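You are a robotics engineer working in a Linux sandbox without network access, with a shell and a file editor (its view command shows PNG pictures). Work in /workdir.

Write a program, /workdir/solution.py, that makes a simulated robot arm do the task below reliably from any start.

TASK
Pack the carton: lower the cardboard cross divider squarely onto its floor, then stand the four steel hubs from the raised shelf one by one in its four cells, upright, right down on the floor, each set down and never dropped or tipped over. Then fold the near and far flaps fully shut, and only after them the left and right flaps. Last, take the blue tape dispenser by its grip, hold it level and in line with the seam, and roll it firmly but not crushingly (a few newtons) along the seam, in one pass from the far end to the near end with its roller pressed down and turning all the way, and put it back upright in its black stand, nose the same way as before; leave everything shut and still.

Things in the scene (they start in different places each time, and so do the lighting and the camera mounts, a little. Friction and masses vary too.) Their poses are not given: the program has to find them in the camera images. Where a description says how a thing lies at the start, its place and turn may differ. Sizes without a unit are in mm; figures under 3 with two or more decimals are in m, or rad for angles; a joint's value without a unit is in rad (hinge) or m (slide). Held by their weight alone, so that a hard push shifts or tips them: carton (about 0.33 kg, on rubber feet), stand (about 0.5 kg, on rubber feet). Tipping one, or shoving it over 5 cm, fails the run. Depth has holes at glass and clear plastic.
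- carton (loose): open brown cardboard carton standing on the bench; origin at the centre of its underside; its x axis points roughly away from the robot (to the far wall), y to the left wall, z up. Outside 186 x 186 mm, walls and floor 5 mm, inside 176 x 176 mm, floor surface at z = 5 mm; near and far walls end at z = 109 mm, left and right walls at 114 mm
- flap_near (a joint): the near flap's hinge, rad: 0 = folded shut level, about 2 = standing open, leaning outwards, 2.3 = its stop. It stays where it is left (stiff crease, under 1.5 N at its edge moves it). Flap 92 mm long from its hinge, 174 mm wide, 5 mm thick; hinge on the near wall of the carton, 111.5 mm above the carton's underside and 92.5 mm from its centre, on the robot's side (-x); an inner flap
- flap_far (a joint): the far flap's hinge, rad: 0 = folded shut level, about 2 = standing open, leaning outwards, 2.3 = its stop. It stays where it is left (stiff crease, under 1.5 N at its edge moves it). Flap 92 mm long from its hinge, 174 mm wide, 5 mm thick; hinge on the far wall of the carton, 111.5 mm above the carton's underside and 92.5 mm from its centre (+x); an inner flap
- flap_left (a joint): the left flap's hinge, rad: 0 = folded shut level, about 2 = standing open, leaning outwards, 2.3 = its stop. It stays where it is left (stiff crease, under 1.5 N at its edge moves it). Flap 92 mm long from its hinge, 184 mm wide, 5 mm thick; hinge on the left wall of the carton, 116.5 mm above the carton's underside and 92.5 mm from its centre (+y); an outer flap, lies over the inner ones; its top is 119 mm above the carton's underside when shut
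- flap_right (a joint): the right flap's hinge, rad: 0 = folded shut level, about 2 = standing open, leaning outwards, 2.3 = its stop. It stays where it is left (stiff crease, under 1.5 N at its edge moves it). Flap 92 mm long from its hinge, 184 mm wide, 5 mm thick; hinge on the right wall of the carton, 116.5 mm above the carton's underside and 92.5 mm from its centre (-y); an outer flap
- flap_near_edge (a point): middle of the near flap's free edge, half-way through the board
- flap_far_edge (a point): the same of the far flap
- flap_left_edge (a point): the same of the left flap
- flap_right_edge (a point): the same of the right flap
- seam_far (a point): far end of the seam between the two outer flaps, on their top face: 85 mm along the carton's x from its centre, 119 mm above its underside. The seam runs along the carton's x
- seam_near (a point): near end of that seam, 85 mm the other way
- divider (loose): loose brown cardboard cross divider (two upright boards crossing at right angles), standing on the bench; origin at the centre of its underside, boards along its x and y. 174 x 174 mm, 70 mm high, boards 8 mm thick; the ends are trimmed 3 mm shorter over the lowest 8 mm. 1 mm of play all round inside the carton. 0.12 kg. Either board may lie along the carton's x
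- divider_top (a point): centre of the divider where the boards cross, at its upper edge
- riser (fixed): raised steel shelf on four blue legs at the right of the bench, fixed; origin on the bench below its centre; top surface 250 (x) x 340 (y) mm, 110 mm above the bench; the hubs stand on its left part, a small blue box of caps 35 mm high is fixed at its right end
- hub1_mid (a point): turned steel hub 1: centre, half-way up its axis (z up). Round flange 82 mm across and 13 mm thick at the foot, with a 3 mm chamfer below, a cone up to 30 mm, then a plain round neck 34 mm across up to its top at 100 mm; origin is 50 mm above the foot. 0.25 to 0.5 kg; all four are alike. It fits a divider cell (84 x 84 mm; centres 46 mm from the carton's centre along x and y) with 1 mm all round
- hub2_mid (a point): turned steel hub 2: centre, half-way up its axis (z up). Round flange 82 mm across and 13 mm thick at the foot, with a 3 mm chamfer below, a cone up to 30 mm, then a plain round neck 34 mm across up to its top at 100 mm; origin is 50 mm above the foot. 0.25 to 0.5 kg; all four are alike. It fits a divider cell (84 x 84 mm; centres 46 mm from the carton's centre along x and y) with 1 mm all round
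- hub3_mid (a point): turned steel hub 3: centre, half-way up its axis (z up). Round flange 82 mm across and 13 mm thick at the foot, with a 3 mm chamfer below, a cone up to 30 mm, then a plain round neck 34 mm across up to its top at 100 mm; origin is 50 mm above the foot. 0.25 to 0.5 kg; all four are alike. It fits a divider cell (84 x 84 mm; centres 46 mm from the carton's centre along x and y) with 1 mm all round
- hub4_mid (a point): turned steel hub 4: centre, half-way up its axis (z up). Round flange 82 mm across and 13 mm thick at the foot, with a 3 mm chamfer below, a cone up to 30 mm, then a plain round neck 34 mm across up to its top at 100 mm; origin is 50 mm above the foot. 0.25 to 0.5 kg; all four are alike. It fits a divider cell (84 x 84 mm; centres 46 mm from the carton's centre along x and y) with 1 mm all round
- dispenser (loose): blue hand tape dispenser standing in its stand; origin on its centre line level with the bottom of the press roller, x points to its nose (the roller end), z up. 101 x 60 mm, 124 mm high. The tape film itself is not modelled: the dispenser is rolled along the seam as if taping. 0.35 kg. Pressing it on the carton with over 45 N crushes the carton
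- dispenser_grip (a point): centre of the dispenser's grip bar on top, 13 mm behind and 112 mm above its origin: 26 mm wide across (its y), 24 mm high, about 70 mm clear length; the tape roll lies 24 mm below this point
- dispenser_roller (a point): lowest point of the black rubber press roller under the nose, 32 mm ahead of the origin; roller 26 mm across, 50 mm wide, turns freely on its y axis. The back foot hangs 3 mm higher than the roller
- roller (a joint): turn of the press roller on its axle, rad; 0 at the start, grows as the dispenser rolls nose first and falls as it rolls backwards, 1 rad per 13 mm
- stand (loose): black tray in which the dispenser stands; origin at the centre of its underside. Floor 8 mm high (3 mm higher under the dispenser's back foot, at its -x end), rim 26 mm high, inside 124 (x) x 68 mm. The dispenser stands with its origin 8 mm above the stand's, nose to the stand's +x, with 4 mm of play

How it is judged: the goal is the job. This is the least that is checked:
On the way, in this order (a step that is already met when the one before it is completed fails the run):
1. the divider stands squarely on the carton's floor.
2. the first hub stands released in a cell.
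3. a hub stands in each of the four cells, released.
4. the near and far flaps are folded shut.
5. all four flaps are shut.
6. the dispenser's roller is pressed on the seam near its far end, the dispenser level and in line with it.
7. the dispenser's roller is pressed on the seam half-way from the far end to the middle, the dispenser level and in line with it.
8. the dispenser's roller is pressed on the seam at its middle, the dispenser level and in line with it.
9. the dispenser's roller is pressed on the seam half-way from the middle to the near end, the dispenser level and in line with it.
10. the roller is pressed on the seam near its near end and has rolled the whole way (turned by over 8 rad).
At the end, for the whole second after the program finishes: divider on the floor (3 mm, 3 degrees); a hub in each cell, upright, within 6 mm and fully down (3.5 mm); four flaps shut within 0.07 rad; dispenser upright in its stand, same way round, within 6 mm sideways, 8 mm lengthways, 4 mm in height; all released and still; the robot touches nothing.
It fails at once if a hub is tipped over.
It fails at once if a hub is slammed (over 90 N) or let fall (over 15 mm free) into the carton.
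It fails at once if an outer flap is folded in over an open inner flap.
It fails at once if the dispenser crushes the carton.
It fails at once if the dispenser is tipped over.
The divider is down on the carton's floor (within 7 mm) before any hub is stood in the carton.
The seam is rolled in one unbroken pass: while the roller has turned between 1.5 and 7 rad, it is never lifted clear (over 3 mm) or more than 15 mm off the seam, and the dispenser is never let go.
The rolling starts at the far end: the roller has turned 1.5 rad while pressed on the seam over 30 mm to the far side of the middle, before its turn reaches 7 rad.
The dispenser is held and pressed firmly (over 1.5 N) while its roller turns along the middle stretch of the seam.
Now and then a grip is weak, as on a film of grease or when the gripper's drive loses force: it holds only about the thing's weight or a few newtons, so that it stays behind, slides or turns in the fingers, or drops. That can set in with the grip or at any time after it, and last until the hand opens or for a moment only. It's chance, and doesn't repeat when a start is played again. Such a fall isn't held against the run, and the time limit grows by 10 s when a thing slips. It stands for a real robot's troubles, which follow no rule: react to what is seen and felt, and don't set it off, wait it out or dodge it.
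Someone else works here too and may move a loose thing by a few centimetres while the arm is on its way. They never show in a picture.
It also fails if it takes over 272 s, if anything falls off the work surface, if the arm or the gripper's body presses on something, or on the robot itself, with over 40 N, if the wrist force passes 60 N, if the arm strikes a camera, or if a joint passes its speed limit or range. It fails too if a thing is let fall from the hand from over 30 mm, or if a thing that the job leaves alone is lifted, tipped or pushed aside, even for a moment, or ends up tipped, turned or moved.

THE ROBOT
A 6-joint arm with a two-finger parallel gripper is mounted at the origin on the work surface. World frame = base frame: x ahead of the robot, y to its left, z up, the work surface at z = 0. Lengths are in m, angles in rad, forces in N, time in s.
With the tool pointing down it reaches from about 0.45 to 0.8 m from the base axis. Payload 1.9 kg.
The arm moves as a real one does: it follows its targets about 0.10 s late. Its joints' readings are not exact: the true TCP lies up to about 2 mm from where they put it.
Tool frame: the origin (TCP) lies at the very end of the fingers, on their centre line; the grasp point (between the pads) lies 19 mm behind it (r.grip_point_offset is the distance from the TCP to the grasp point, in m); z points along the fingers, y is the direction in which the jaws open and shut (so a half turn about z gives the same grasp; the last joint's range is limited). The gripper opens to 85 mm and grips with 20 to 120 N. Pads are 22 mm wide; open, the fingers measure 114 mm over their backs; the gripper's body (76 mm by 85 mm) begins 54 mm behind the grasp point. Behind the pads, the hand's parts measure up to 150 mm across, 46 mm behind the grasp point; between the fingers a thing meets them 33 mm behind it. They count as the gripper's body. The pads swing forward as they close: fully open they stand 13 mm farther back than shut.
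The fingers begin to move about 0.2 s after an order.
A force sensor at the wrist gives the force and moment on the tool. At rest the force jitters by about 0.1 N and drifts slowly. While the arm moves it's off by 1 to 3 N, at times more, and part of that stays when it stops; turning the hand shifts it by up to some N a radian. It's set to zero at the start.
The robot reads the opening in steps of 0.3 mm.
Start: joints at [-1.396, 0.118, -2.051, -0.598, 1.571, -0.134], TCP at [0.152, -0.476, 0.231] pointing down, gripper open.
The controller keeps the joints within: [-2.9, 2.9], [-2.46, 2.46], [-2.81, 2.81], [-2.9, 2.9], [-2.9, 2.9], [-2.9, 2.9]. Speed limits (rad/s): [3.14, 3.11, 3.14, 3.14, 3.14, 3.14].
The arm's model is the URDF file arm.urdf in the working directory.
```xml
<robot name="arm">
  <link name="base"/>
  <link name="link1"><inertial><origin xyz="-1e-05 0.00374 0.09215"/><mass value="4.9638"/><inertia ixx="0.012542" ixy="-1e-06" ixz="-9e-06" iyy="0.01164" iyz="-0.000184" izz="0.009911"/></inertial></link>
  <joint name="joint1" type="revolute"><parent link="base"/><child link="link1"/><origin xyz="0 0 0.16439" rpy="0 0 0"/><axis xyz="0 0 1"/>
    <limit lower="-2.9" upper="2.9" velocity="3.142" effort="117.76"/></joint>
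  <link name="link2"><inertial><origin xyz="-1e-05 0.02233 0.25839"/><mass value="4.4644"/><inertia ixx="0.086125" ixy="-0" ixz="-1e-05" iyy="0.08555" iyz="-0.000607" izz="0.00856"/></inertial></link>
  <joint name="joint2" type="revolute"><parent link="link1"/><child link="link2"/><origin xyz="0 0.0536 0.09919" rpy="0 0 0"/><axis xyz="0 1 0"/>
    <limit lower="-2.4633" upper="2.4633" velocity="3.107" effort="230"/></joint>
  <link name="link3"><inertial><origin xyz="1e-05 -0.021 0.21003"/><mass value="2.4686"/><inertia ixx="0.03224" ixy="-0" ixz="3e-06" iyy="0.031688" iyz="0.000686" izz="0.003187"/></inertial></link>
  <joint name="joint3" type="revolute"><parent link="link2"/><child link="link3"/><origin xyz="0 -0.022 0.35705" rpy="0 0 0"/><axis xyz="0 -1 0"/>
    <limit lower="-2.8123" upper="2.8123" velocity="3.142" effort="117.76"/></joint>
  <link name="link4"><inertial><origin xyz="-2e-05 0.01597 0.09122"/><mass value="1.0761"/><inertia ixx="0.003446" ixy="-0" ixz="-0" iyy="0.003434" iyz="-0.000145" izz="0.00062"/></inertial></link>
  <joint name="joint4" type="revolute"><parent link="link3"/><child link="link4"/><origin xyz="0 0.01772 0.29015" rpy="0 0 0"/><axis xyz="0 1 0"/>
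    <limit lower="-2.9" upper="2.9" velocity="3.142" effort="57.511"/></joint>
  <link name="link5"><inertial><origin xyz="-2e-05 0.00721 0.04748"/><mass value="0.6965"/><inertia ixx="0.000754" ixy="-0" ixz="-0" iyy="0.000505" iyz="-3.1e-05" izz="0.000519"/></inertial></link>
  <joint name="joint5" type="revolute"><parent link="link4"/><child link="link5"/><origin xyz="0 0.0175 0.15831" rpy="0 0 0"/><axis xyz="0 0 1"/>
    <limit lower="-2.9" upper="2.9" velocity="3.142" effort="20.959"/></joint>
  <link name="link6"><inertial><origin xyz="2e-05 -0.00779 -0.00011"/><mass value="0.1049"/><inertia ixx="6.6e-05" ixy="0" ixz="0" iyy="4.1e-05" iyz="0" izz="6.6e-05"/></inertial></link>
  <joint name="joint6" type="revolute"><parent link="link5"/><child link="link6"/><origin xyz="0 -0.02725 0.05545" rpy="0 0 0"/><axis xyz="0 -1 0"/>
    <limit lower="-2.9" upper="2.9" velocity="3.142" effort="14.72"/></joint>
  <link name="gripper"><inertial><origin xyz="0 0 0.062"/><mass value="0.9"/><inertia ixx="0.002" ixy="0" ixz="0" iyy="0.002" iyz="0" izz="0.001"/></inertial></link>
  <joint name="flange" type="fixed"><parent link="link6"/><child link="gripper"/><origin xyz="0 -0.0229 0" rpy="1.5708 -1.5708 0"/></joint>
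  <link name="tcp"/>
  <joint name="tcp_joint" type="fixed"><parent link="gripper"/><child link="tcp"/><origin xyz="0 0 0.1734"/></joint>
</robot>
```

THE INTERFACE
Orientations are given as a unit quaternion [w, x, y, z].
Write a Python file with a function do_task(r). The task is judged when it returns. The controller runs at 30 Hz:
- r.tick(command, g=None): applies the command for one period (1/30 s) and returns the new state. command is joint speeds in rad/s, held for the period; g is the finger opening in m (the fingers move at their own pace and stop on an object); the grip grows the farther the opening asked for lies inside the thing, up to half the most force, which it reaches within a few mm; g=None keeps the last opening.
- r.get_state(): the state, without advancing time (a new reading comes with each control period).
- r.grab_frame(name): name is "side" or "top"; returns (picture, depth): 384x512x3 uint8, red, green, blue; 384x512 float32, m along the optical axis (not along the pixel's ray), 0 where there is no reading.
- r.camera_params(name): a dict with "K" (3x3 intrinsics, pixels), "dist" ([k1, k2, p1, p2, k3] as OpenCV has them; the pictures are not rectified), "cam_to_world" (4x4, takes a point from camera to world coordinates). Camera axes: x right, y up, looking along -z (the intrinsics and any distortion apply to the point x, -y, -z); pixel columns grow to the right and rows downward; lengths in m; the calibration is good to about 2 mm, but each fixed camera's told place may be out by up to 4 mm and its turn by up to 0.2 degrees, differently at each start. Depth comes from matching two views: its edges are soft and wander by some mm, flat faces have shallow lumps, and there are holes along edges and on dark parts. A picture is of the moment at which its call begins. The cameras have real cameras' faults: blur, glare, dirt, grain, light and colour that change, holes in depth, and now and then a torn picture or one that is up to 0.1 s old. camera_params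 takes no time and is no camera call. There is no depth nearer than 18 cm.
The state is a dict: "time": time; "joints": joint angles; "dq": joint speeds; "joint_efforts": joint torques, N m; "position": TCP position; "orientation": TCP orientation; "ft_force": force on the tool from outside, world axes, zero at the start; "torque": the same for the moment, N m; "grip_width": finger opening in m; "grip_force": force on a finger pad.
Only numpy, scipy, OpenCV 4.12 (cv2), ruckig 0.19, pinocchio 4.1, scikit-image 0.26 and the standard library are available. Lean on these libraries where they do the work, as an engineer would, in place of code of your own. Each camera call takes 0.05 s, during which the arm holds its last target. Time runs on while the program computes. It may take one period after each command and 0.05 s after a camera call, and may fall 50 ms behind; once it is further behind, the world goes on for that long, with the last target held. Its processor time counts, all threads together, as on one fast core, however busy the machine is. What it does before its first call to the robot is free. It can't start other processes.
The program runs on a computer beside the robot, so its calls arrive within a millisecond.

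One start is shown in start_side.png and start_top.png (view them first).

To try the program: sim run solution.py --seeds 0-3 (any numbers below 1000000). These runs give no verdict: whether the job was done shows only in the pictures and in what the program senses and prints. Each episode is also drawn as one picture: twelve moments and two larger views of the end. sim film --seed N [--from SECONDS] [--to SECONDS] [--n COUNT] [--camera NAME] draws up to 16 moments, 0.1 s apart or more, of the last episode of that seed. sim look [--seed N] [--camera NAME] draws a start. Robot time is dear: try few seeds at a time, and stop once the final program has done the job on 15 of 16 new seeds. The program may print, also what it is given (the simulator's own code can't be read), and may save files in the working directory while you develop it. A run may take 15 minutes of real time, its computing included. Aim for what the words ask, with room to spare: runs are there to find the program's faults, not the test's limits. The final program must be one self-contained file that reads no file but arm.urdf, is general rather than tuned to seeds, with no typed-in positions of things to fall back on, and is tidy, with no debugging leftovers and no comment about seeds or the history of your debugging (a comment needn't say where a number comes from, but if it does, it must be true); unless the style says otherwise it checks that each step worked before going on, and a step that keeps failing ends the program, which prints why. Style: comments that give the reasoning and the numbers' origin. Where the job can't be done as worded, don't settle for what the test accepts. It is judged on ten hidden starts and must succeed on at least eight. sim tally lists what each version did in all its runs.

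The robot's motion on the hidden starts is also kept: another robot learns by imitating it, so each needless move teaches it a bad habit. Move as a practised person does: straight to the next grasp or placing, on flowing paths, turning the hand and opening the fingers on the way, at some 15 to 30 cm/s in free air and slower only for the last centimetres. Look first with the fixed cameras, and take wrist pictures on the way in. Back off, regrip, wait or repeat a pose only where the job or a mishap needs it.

View /workdir/start_side.png

View /workdir/start_top.png

```bash
cd /workdir; ls -la; sim --help; cat arm.urdf | head -5; nproc; python3 -V
```

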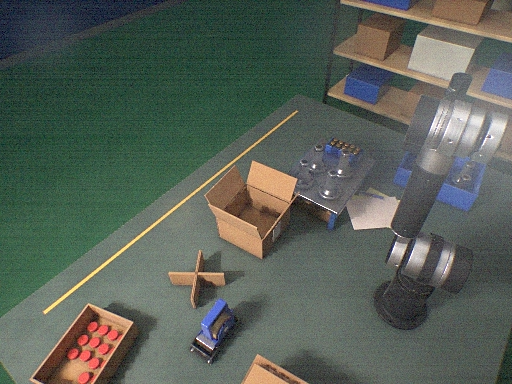

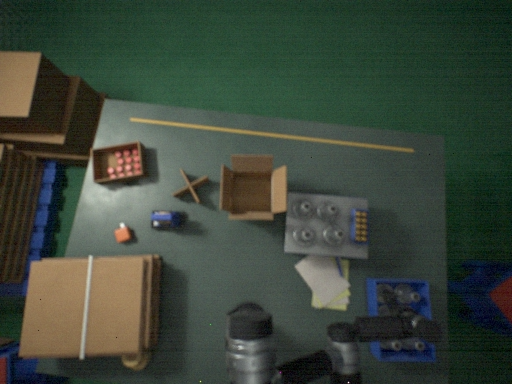

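```text
total 732
drwxr-xr-x  3 agent agent   4096 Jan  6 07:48 .
drwxr-xr-x 23 root  root    4096 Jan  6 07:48 ..
-rw-r--r--  1 agent agent   3038 Jan  1  1970 arm.urdf
drwxr-xr-x  2 agent agent   4096 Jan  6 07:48 pics
-rw-r--r--  1 agent agent 415994 Jan  1  1970 start_side.png
-rw-r--r--  1 agent agent 315384 Jan  1  1970 start_top.png
usage: sim [-h] {run,look,film,tally} ...

positional arguments:
  {run,look,film,tally}

options:
  -h, --help            show this help message and exit
<robot name="arm">
  <link name="base"/>
  <link name="link1"><inertial><origin xyz="-1e-05 0.00374 0.09215"/><mass value="4.9638"/><inertia ixx="0.012542" ixy="-1e-06" ixz="-9e-06" iyy="0.01164" iyz="-0.000184" izz="0.009911"/></inertial></link>
  <joint name="joint1" type="revolute"><parent link="base"/><child link="link1"/><origin xyz="0 0 0.16439" rpy="0 0 0"/><axis xyz="0 0 1"/>
    <limit lower="-2.9" upper="2.9" velocity="3.142" effort="117.76"/></joint>
4
Python 3.13.15
```

```bash
cd /workdir; for c in run look film tally; do sim $c --help; done; ls pics; sim tally; python3 -c "import matplotlib; print(matplotlib.__version__)"; pip list 2>/dev/null
```

```text
usage: sim run [-h] [--seeds SEEDS] [--film] program

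positional arguments:
  program

options:
  -h, --help     show this help message and exit
  --seeds SEEDS
  --film
usage: sim look [-h] [--seed SEED] [--camera CAMERA]

options:
  -h, --help       show this help message and exit
  --seed SEED
  --camera CAMERA
usage: sim film [-h] [--seed SEED] [--from START] [--to STOP] [--n N]
                [--camera CAMERA]

options:
  -h, --help       show this help message and exit
  --seed SEED
  --from START
  --to STOP
  --n N
  --camera CAMERA
usage: sim tally [-h] [program]

positional arguments:
  program

options:
  -h, --help  show this help message and exit
no runs yet
Traceback (most recent call last):
  File "<string>", line 1, in <module>
    import matplotlib; print(matplotlib.__version__)
    ^^^^^^^^^^^^^^^^^
ModuleNotFoundError: No module named 'matplotlib'
```

```bash
cd /workdir; mkdir -p data; cat > cap.py <<'E'
import numpy as np, pickle, time, os
def do_task(r):
    out={'state':r.get_state(),'frames':{'side':[],'top':[]}}
    for n in ('side','top'): out[n]=r.camera_params(n)
    for i in range(8):
        for n in ('side','top'):
            out['frames'][n].append(r.grab_frame(n))
    k=len([f for f in os.listdir('data') if f.startswith('cap')])
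    pickle.dump(out,open('data/cap_%d.pkl'%int(time.time()*1000),'wb'))
    print(r.get_state(), out['side'],out['top'], r.grip_point_offset, [a for a in dir(r) if a[0]!='_'])
E
time sim run cap.py --seeds 0-1; ls data pics
```

```text
seed 0: ran (2.1 s)
  peaks (forces smoothed over 0.04 s; joint_speed as a share of its limit): {'wrist_N': 0.02, 'joint_speed': 0.0}
  printed:
    {'time': 0.8, 'joints': array([-1.3959996 ,  0.11820504, -2.05138947, -0.5975612 ,  1.57080114,
           -0.1339991 ]), 'dq': array([ 5.03091997e-04,  4.66939861e-04,  5.66198675e-04, -7.91496671e-06,
            3.27745196e-04, -7.99093068e-05]), 'joint_efforts': array([-2.83394574e-03, -1.86256628e+01,  1.51465179e+01, -4.39573123e+00,
           -8.13258844e-04,  1.50839388e-02]), 'position': array([ 0.15193217, -0.47609055,  0.23078113]), 'orientation': array([-4.30064554e-04,  8.07437657e-01, -5.89952581e-01, -4.44503464e-04]), 'ft_force': array([-0.08861141,  0.06042319,  0.11137693]), 'torque': array([-0.0031287 ,  0.01286443, -0.00112935]), 'grip_force': 0.0, 'grip_width': 0.08527299999999999} {'K': array([[345.12      ,   0.        , 263.21733333],
           [  0.        , 344.74666667, 191.98      ],
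           [  0.        ,   0.        ,   1.        ]]), 'dist': array([-5.457e-02,  6.415e-02,  2.800e-04, -1.000e-05, -2.073e-02]), 'cam_to_world': array([[-0.80399986,  0.43590421, -0.40444004,  0.0383315 ],
           [-0.59461202, -0.59458336,  0.54120899,  0.64277544],
           [-0.00455804,  0.67561686,  0.73723882,  1.02881721],
           [ 0.        ,  0.        ,  0.        ,  1.        ]])} {'K': array([[278.63466667,   0.        , 263.212     ],
           [  0.        , 278.63466667, 191.12133333],
           [  0.        ,   0.        ,   1.        ]]), 'dist': array([0., 0., 0., 0., 0.]), 'cam_to_world': array([[ 0.02419425,  0.97899894, -0.2024246 ,  0.28987901],
           [-0.99970063,  0.02443136, -0.00132758, -0.01185654],
           [ 0.00364581,  0.20239612,  0.97929695,  1.26951553],
           [ 0.        ,  0.        ,  0.        ,  1.        ]])} 0.0187 ['IKError', 'camera_params', 'get_state', 'grab_frame', 'grip_point_offset', 'tick']
seed 1: ran (2.1 s)
  peaks (forces smoothed over 0.04 s; joint_speed as a share of its limit): {'wrist_N': 0.02, 'joint_speed': 0.0}
  printed:
    {'time': 0.8, 'joints': array([-1.3960012 ,  0.1182074 , -2.05138801, -0.59756216,  1.57079993,
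           -0.13400151]), 'dq': array([ 3.34753312e-04, -4.63419772e-04, -5.44645757e-05, -8.80410740e-04,
           -1.41818360e-03,  1.03723680e-03]), 'joint_efforts': array([-1.49259202e-03, -1.86652821e+01,  1.51416800e+01, -4.36533608e+00,
            1.81881166e-02, -1.53968368e-02]), 'position': array([ 0.15193126, -0.47609153,  0.23078083]), 'orientation': array([-4.29606885e-04,  8.07437895e-01, -5.89952256e-01, -4.44898303e-04]), 'ft_force': array([0.03479976, 0.04501931, 0.02422449]), 'torque': array([-0.00102247, -0.00644356,  0.00369283]), 'grip_force': 0.0, 'grip_width': 0.08527299999999999} {'K': array([[345.12      ,   0.        , 263.21733333],
           [  0.        , 344.74666667, 191.98      ],
           [  0.        ,   0.        ,   1.        ]]), 'dist': array([-5.457e-02,  6.415e-02,  2.800e-04, -1.000e-05, -2.073e-02]), 'cam_to_world': array([[-0.81851166,  0.42450316, -0.3870862 ,  0.05475389],
           [-0.57448533, -0.60750341,  0.54854919,  0.64041817],
           [-0.00229532,  0.67136925,  0.74111946,  1.02439937],
           [ 0.        ,  0.        ,  0.        ,  1.        ]])} {'K': array([[278.63466667,   0.        , 263.212     ],
           [  0.        , 278.63466667, 191.12133333],
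           [  0.        ,   0.        ,   1.        ]]), 'dist': array([0., 0., 0., 0., 0.]), 'cam_to_world': array([[-1.21289960e-01,  9.70531537e-01, -2.08224115e-01,
             2.91712124e-01],
           [-9.92617077e-01, -1.18652710e-01,  2.51569767e-02,
             8.06446723e-03],
           [-2.90716213e-04,  2.09738101e-01,  9.77757559e-01,
             1.25299124e+00],
           [ 0.00000000e+00,  0.00000000e+00,  0.00000000e+00,
             1.00000000e+00]])} 0.0187 ['IKError', 'camera_params', 'get_state', 'grab_frame', 'grip_point_offset', 'tick']
2 run
data:
cap_1799221902183.pkl
cap_1799221902698.pkl

pics:

real	0m8.557s
user	0m0.038s
sys	0m0.000s
```

```bash
cd /workdir; sed -i 's/^    print.*//' cap.py; sim run cap.py --seeds 2-11 | grep -c ran; cd data; i=0; for f in $(ls cap_1*|sort); do mv $f s$i.pkl; i=$((i+1)); done; ls; cd ..; sim look --seed 0; ls -R pics . | head -40
cat > v1.py <<'E'
import pickle,cv2,numpy as np
rows=[]
for n,(x0,y0,x1,y1) in (('side',(130,110,400,380)),('top',(120,90,390,300))):
  ims=[]
  for s in range(12):
    d=pickle.load(open(f'data/s{s}.pkl','rb'))
    im=np.mean([f[0] for f in d['frames'][n]],0).astype(np.uint8)
    ims.append(im[...,::-1])
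  cv2.imwrite(f'all_{n}.png',np.vstack([np.hstack(ims[i:i+4]) for i in (0,4,8)]))
E
python3 v1.py
```

View /workdir/all_side.png

View /workdir/all_top.png

```text
10
s0.pkl
s1.pkl
s10.pkl
s11.pkl
s2.pkl
s3.pkl
s4.pkl
s5.pkl
s6.pkl
s7.pkl
s8.pkl
s9.pkl
picture: /workdir/pics/look_1.png
.:
arm.urdf
cap.py
data
pics
start_side.png
start_top.png

./data:
s0.pkl
s1.pkl
s10.pkl
s11.pkl
s2.pkl
s3.pkl
s4.pkl
s5.pkl
s6.pkl
s7.pkl
s8.pkl
s9.pkl

./pics:
look_1.png

pics:
look_1.png
```

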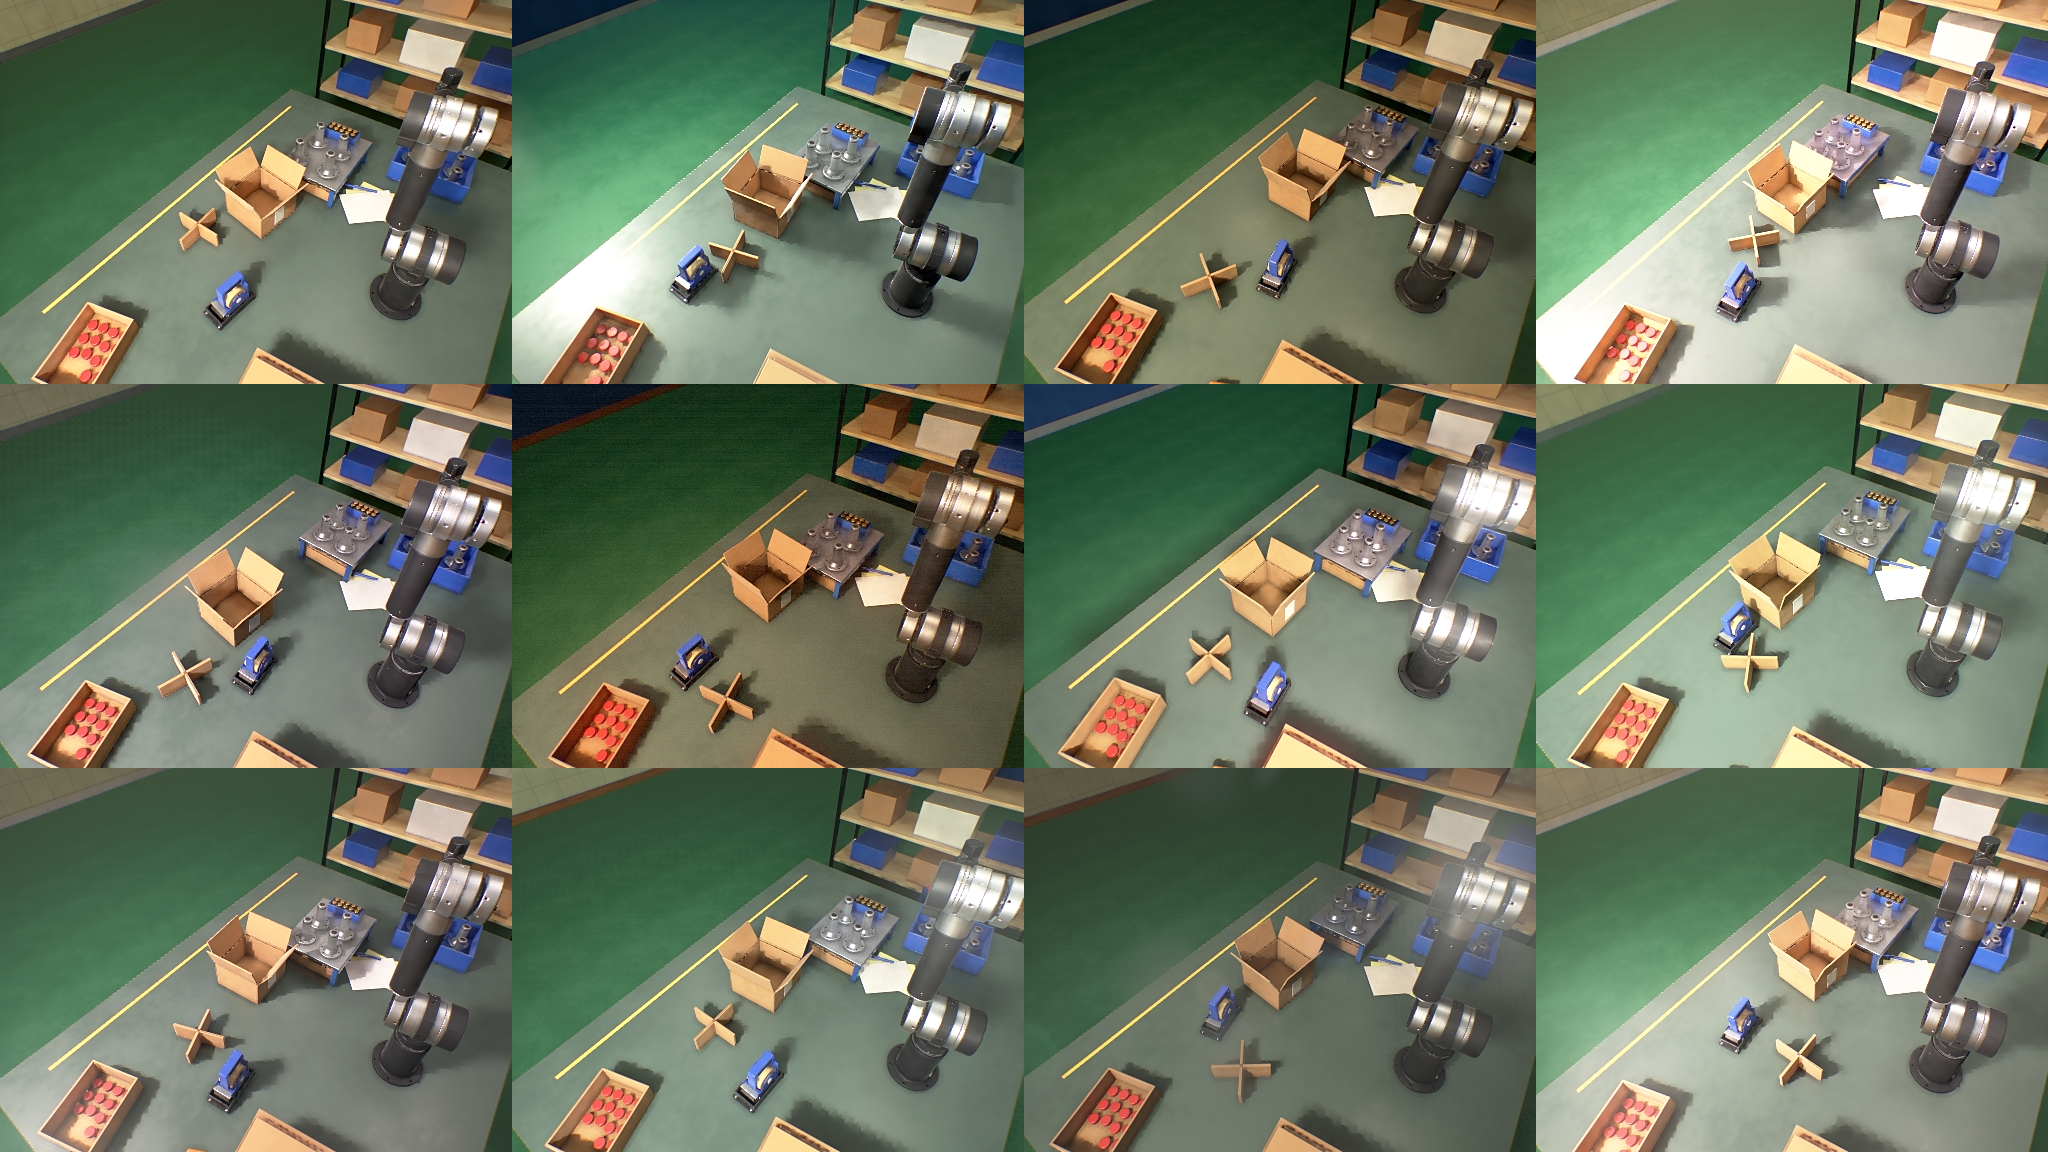

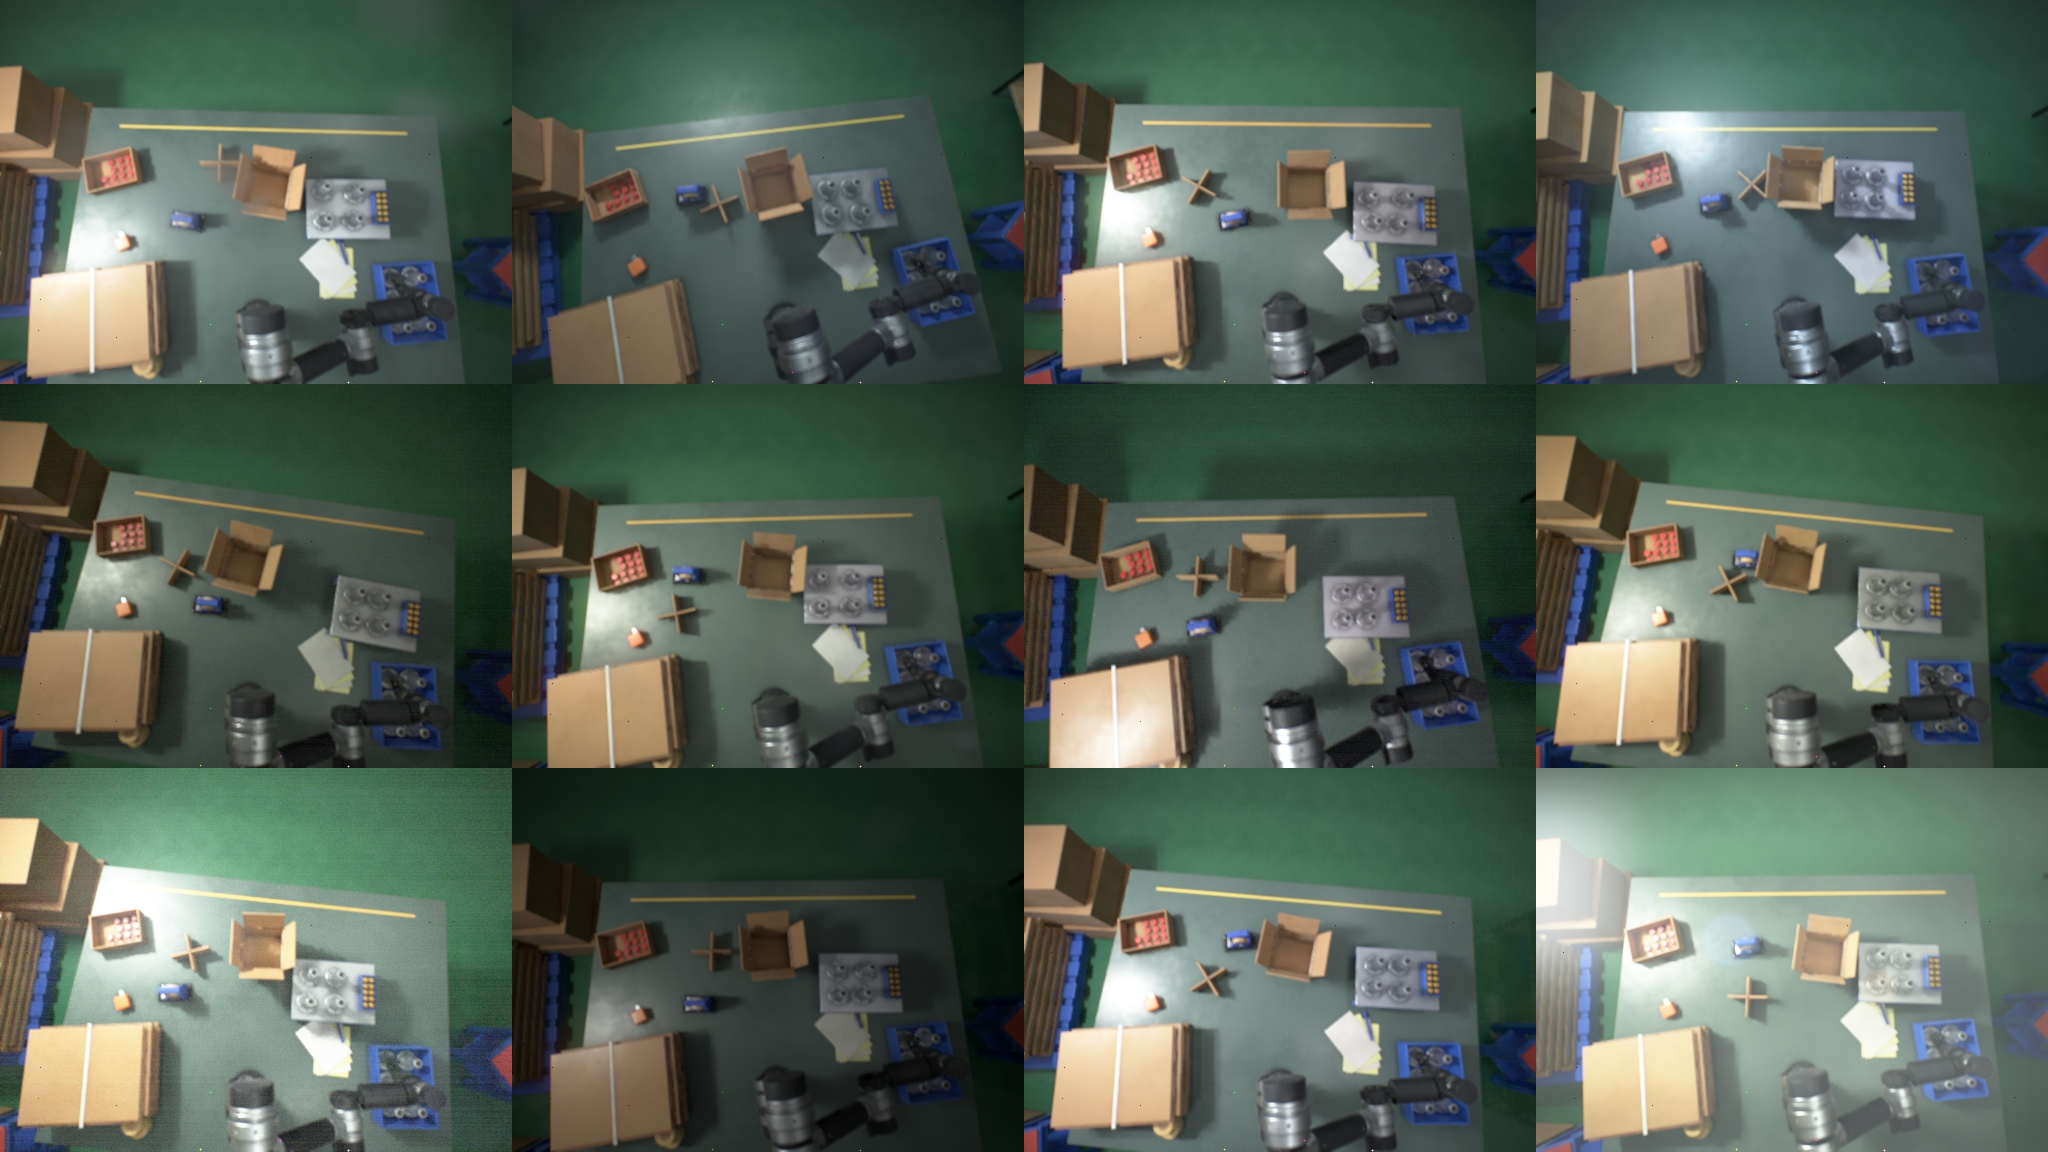

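```bash
cd /workdir; cat > lib.py <<'E'
import pickle,cv2,numpy as np
def load(s): return pickle.load(open(f'data/s{s}.pkl','rb'))
def rays(p):
    u,v=np.meshgrid(np.arange(512.),np.arange(384.))
    n=cv2.undistortPoints(np.stack([u,v],-1).reshape(-1,1,2),p['K'],p['dist']).reshape(384,512,2)
    return np.dstack([n[...,0],-n[...,1],-np.ones((384,512))])@p['cam_to_world'][:3,:3].T
def cloud(p,dep): return p['cam_to_world'][:3,3]+rays(p)*dep[...,None]
def med(fr):
    D=np.array([f[1] for f in fr]); D[D==0]=np.nan
    import warnings; warnings.simplefilter('ignore')
    return np.nan_to_num(np.nanmedian(D,0))
E
cat > v2.py <<'E'
from lib import *
d=load(0); rows=[]
for n,(x0,y0) in (('side',(160,100)),('top',(160,80))):
    p=d[n]; fr=d['frames'][n]; row=[]
    im=np.mean([f[0] for f in fr],0).astype(np.uint8)[...,::-1]
    row.append(im)
    for dep in (fr[0][1],med(fr)):
        z=cloud(p,dep)[...,2]
        c=cv2.applyColorMap(np.clip((z+.01)/.24*255,0,255).astype(np.uint8),cv2.COLORMAP_TURBO); c[dep==0]=0
        row.append(c)
    rows.append(np.hstack([cv2.resize(r[y0:y0+230,x0:x0+230],None,fx=3,fy=3,interpolation=cv2.INTER_NEAREST) for r in row]))
    P=np.array([cloud(p,f[1])[...,2] for f in fr]); ok=np.all([f[1]>0 for f in fr],0)
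    M=P.mean(0); X=cloud(p,med(fr)); tb=ok&(abs(M)<.012)&(X[...,0]>.2)&(X[...,0]<.85)&(abs(X[...,1])<.6)
    print(n,'temporal',np.median(P.std(0)[tb]),'spatial',M[tb].std(),M[tb].mean())
cv2.imwrite('o.png',np.vstack(rows))
E
python3 v2.py
```

View /workdir/o.png

View /workdir/pics/look_1.png

```text
side temporal 0.0025628668222268235 spatial 0.0028197285373025116 -0.006537641780882831
top temporal 0.0039040428080997416 spatial 0.002097904140202288 0.007002259819884698
```

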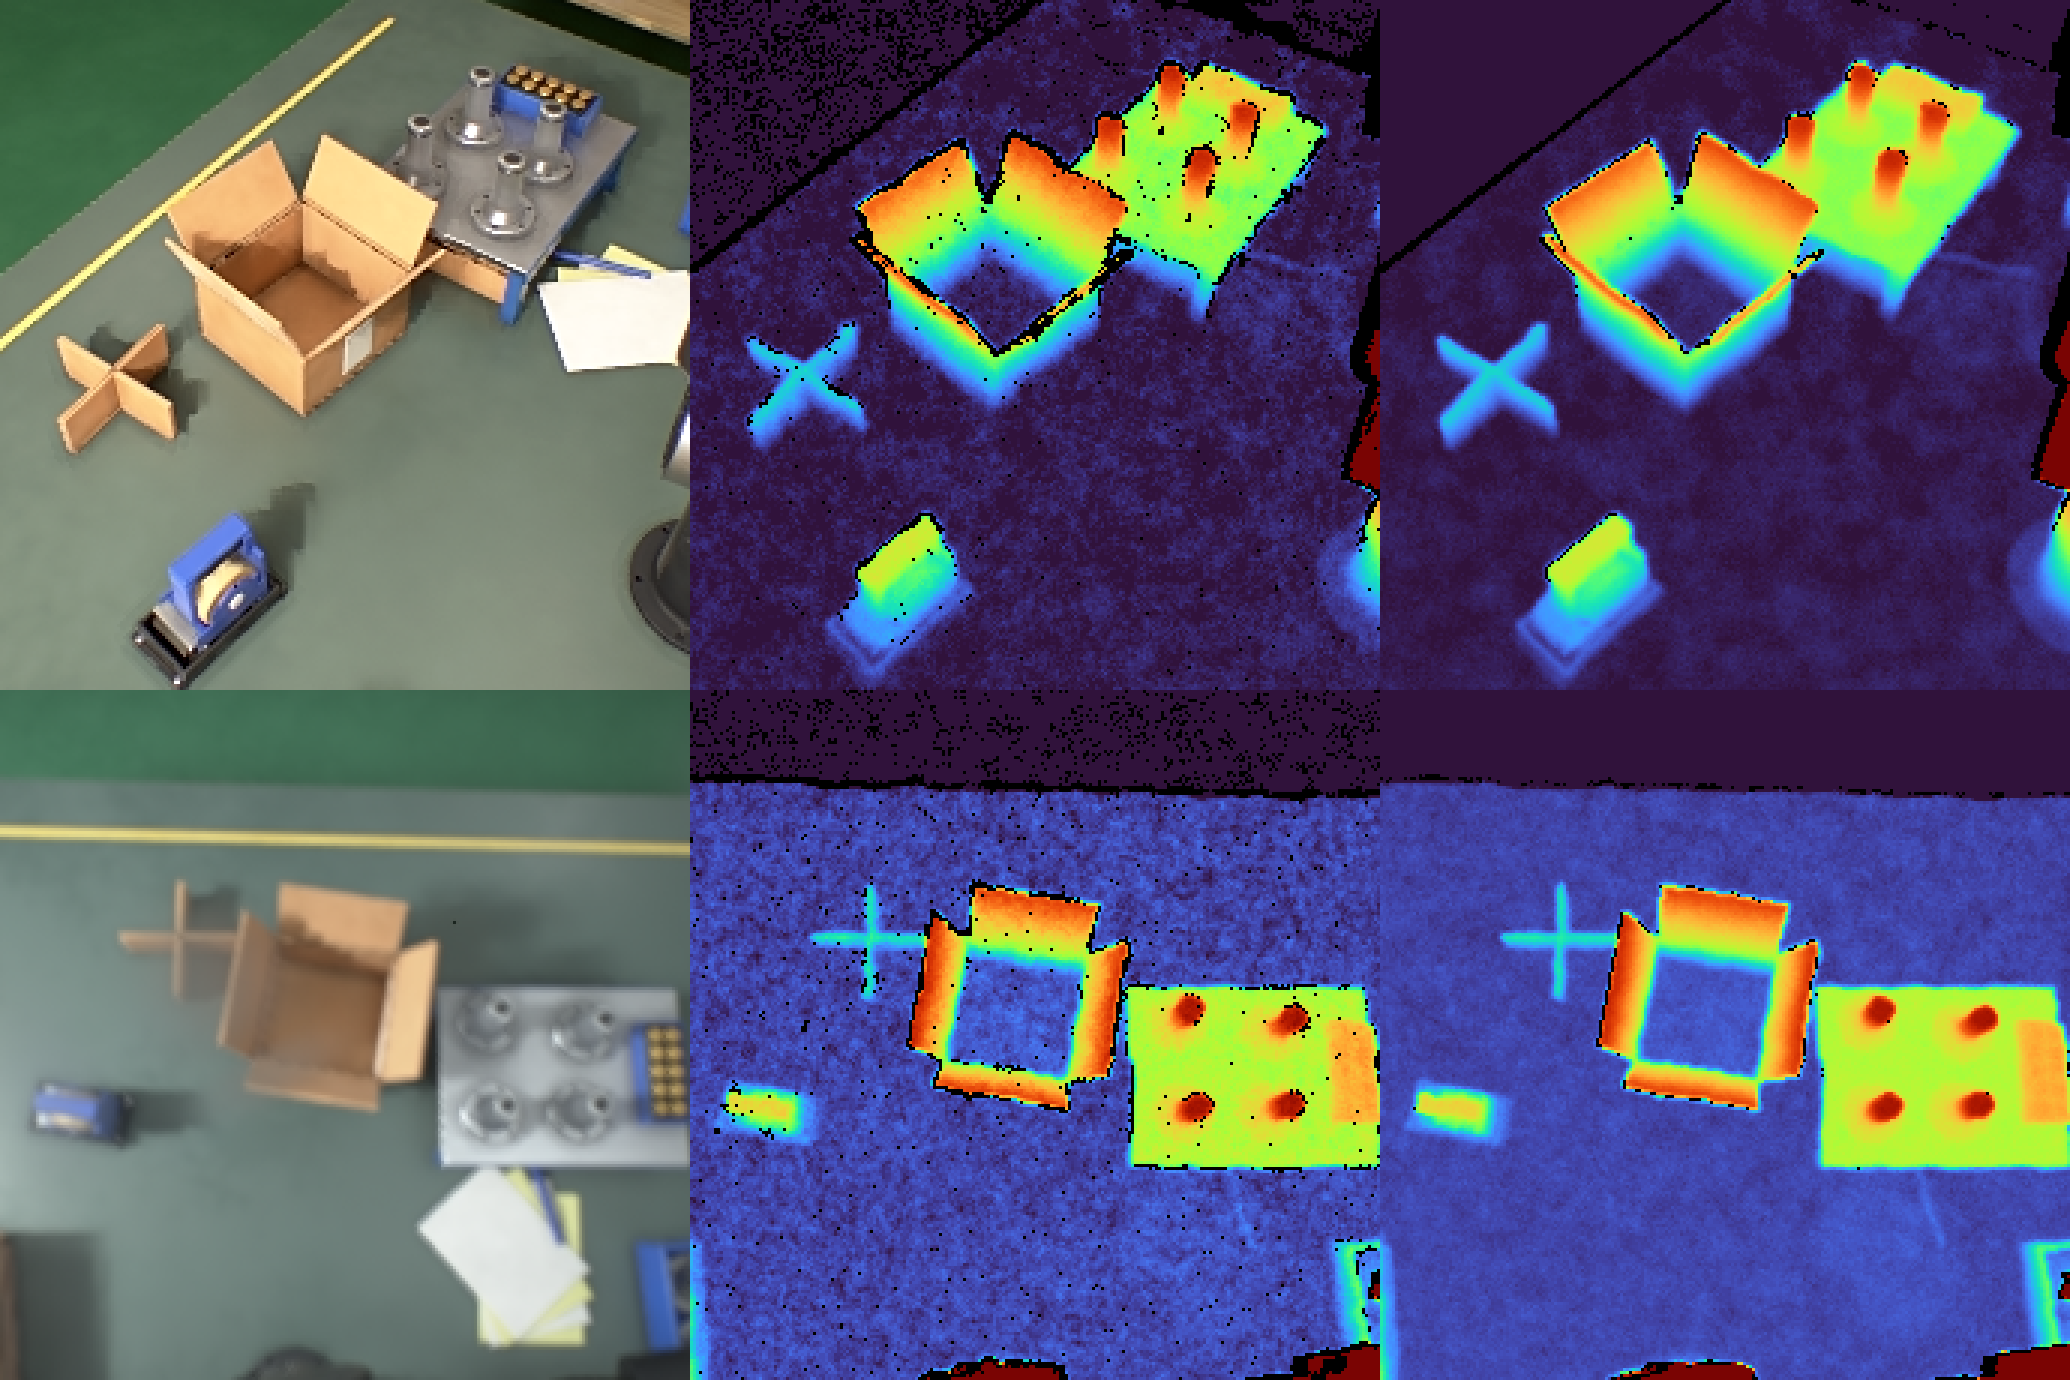

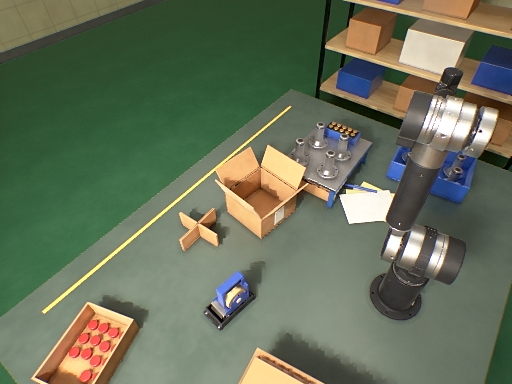

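```bash
cd /workdir; cat > v3.py <<'E'
from lib import *
ims={'side':[],'top':[]}
for s in range(12):
  d=load(s)
  for n in ('side','top'):
    p=d[n]; fr=d['frames'][n]; dep=med(fr); X=cloud(p,dep)
    tb=(dep>0)&(abs(X[...,2])<.025)&(X[...,0]>.0)&(X[...,0]<.9)&(abs(X[...,1])<.7)
    for it in range(4):
        A=np.dstack([np.ones_like(dep),X[...,0]-.6,X[...,1]])
        c=np.linalg.lstsq(A[tb],X[...,2][tb],rcond=None)[0]; res=X[...,2]-A@c
        tb&=abs(res)<2.5*res[tb].std()
    per=[np.mean((cloud(p,f[1])[...,2]-A@c)[tb&(f[1]>0)])*1e3 for f in fr]
    print(s,n,np.round(c*1e3,1),round(res[tb].std()*1e3,2),np.round(per,1))
    if s<4:
        im=cv2.applyColorMap(np.clip((res+.008)/.016*255,0,255).astype(np.uint8),cv2.COLORMAP_TURBO); ims[n].append(im)
cv2.imwrite('o.png',np.vstack([np.hstack(v) for v in ims.values()]))
E
python3 v3.py
cat > v4.py <<'E'
from lib import *
rows=[]
for s,(x0,y0) in ((0,(195,260)),(1,(145,235)),(3,(170,255)),(9,(210,270))):
    d=load(s); fr=d['frames']['side']
    im=np.mean([f[0] for f in fr],0).astype(np.uint8)[...,::-1]
    z=cloud(d['side'],med(fr))[...,2]
    c=cv2.applyColorMap(np.clip((z+.01)/.15*255,0,255).astype(np.uint8),cv2.COLORMAP_TURBO)
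    rows.append(np.vstack([cv2.resize(r[y0:y0+76,x0:x0+76],None,fx=6.5,fy=6.5,interpolation=cv2.INTER_CUBIC) for r in (im,c)]))
cv2.imwrite('o2.png',np.hstack(rows))
E
python3 v4.py
```

View /workdir/o.png

View /workdir/o2.png

```text
0 side [-7.5 -2.5  0.6] 1.76 [-0.1 -0.1 -0.1 -0.  -0.   0.1  0.   0. ]
0 top [ 6.9 -2.5 -0.6] 2.19 [-0.1 -0.  -0.1 -0.   0.  -0.1  0.   0. ]
1 side [-0.1 -1.4  0. ] 1.75 [-0.1 -0.  -0.   0.1 -0.1  0.1 -0.1 -0. ]
1 top [-5.6 -0.2  2.6] 2.25 [-0.  -0.  -0.  -0.   0.  -0.  -0.1 -0. ]
2 side [ 2.3  0.6 -3.1] 1.67 [-0.  -0.1 -0.1  0.   0.1  0.  -0.  -0.1]
2 top [ 3.2 -1.9 -3.7] 2.27 [ 0.1  0.  -0.1 -0.1  0.1  0.  -0.1 -0. ]
3 side [-0.4  2.4  1. ] 1.78 [ 0.   0.  -0.1 -0.1  0.  -0.1 -0.1  0. ]
3 top [-1.4 -0.1 -0.2] 2.3 [-0.   0.  -0.1  0.  -0.1  0.   0.  -0. ]
4 side [3.5 3.  0.2] 1.74 [-0.  -0.   0.1 -0.  -0.1 -0.1 -0.2  0.1]
4 top [-0.7 -0.8  0.3] 2.21 [-0.   0.  -0.  -0.1 -0.   0.1 -0.  -0.1]
5 side [-5.3 -2.1  1. ] 1.78 [-0.1 -0.  -0.1  0.  -0.1 -0.   0.  -0.1]
5 top [-0.2 -1.3  0.9] 2.28 [-0.1  0.   0.  -0.  -0.1 -0.1  0.1  0.1]
6 side [ 5.1  2.1 -1.4] 1.68 [-0.  -0.   0.  -0.   0.  -0.1 -0.1  0. ]
6 top [-2.6  0.8 -1.9] 2.17 [-0.   0.1 -0.  -0.1 -0.  -0.  -0.  -0.1]
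7 side [-4.1  0.6 -1. ] 1.7 [-0.1 -0.1 -0.  -0.   0.1 -0.  -0.  -0.1]
7 top [ 2.1  2.  -1.2] 2.22 [-0.1 -0.1 -0.1  0.1  0.   0.1 -0.1 -0. ]
8 side [-7.6 -2.   2. ] 1.77 [-0.  -0.  -0.1  0.  -0.1 -0.  -0.  -0.1]
8 top [-1.  -0.3 -1.2] 2.23 [ 0.   0.  -0.1  0.  -0.1 -0.  -0.1 -0. ]
9 side [-1.7 -0.5 -2.6] 1.63 [ 0.  -0.1 -0.1 -0.  -0.1 -0.  -0.  -0.1]
9 top [-0.4 -1.4 -1.6] 2.27 [-0.   0.  -0.   0.  -0.1 -0.   0.  -0.1]
10 side [2.3 0.4 0.6] 1.72 [-0.   0.  -0.1 -0.2  0.1  0.  -0.1  0. ]
10 top [ 3.4 -2.8  2.9] 2.2 [-0.  -0.  -0.   0.  -0.1  0.1 -0.  -0.1]
11 side [0.8 0.8 0.5] 1.72 [-0.  -0.1 -0.   0.  -0.1 -0.   0.1 -0. ]
11 top [ 0.2 -2.5 -0. ] 2.3 [-0.1 -0.  -0.  -0.1  0.  -0.  -0.1  0.1]
```

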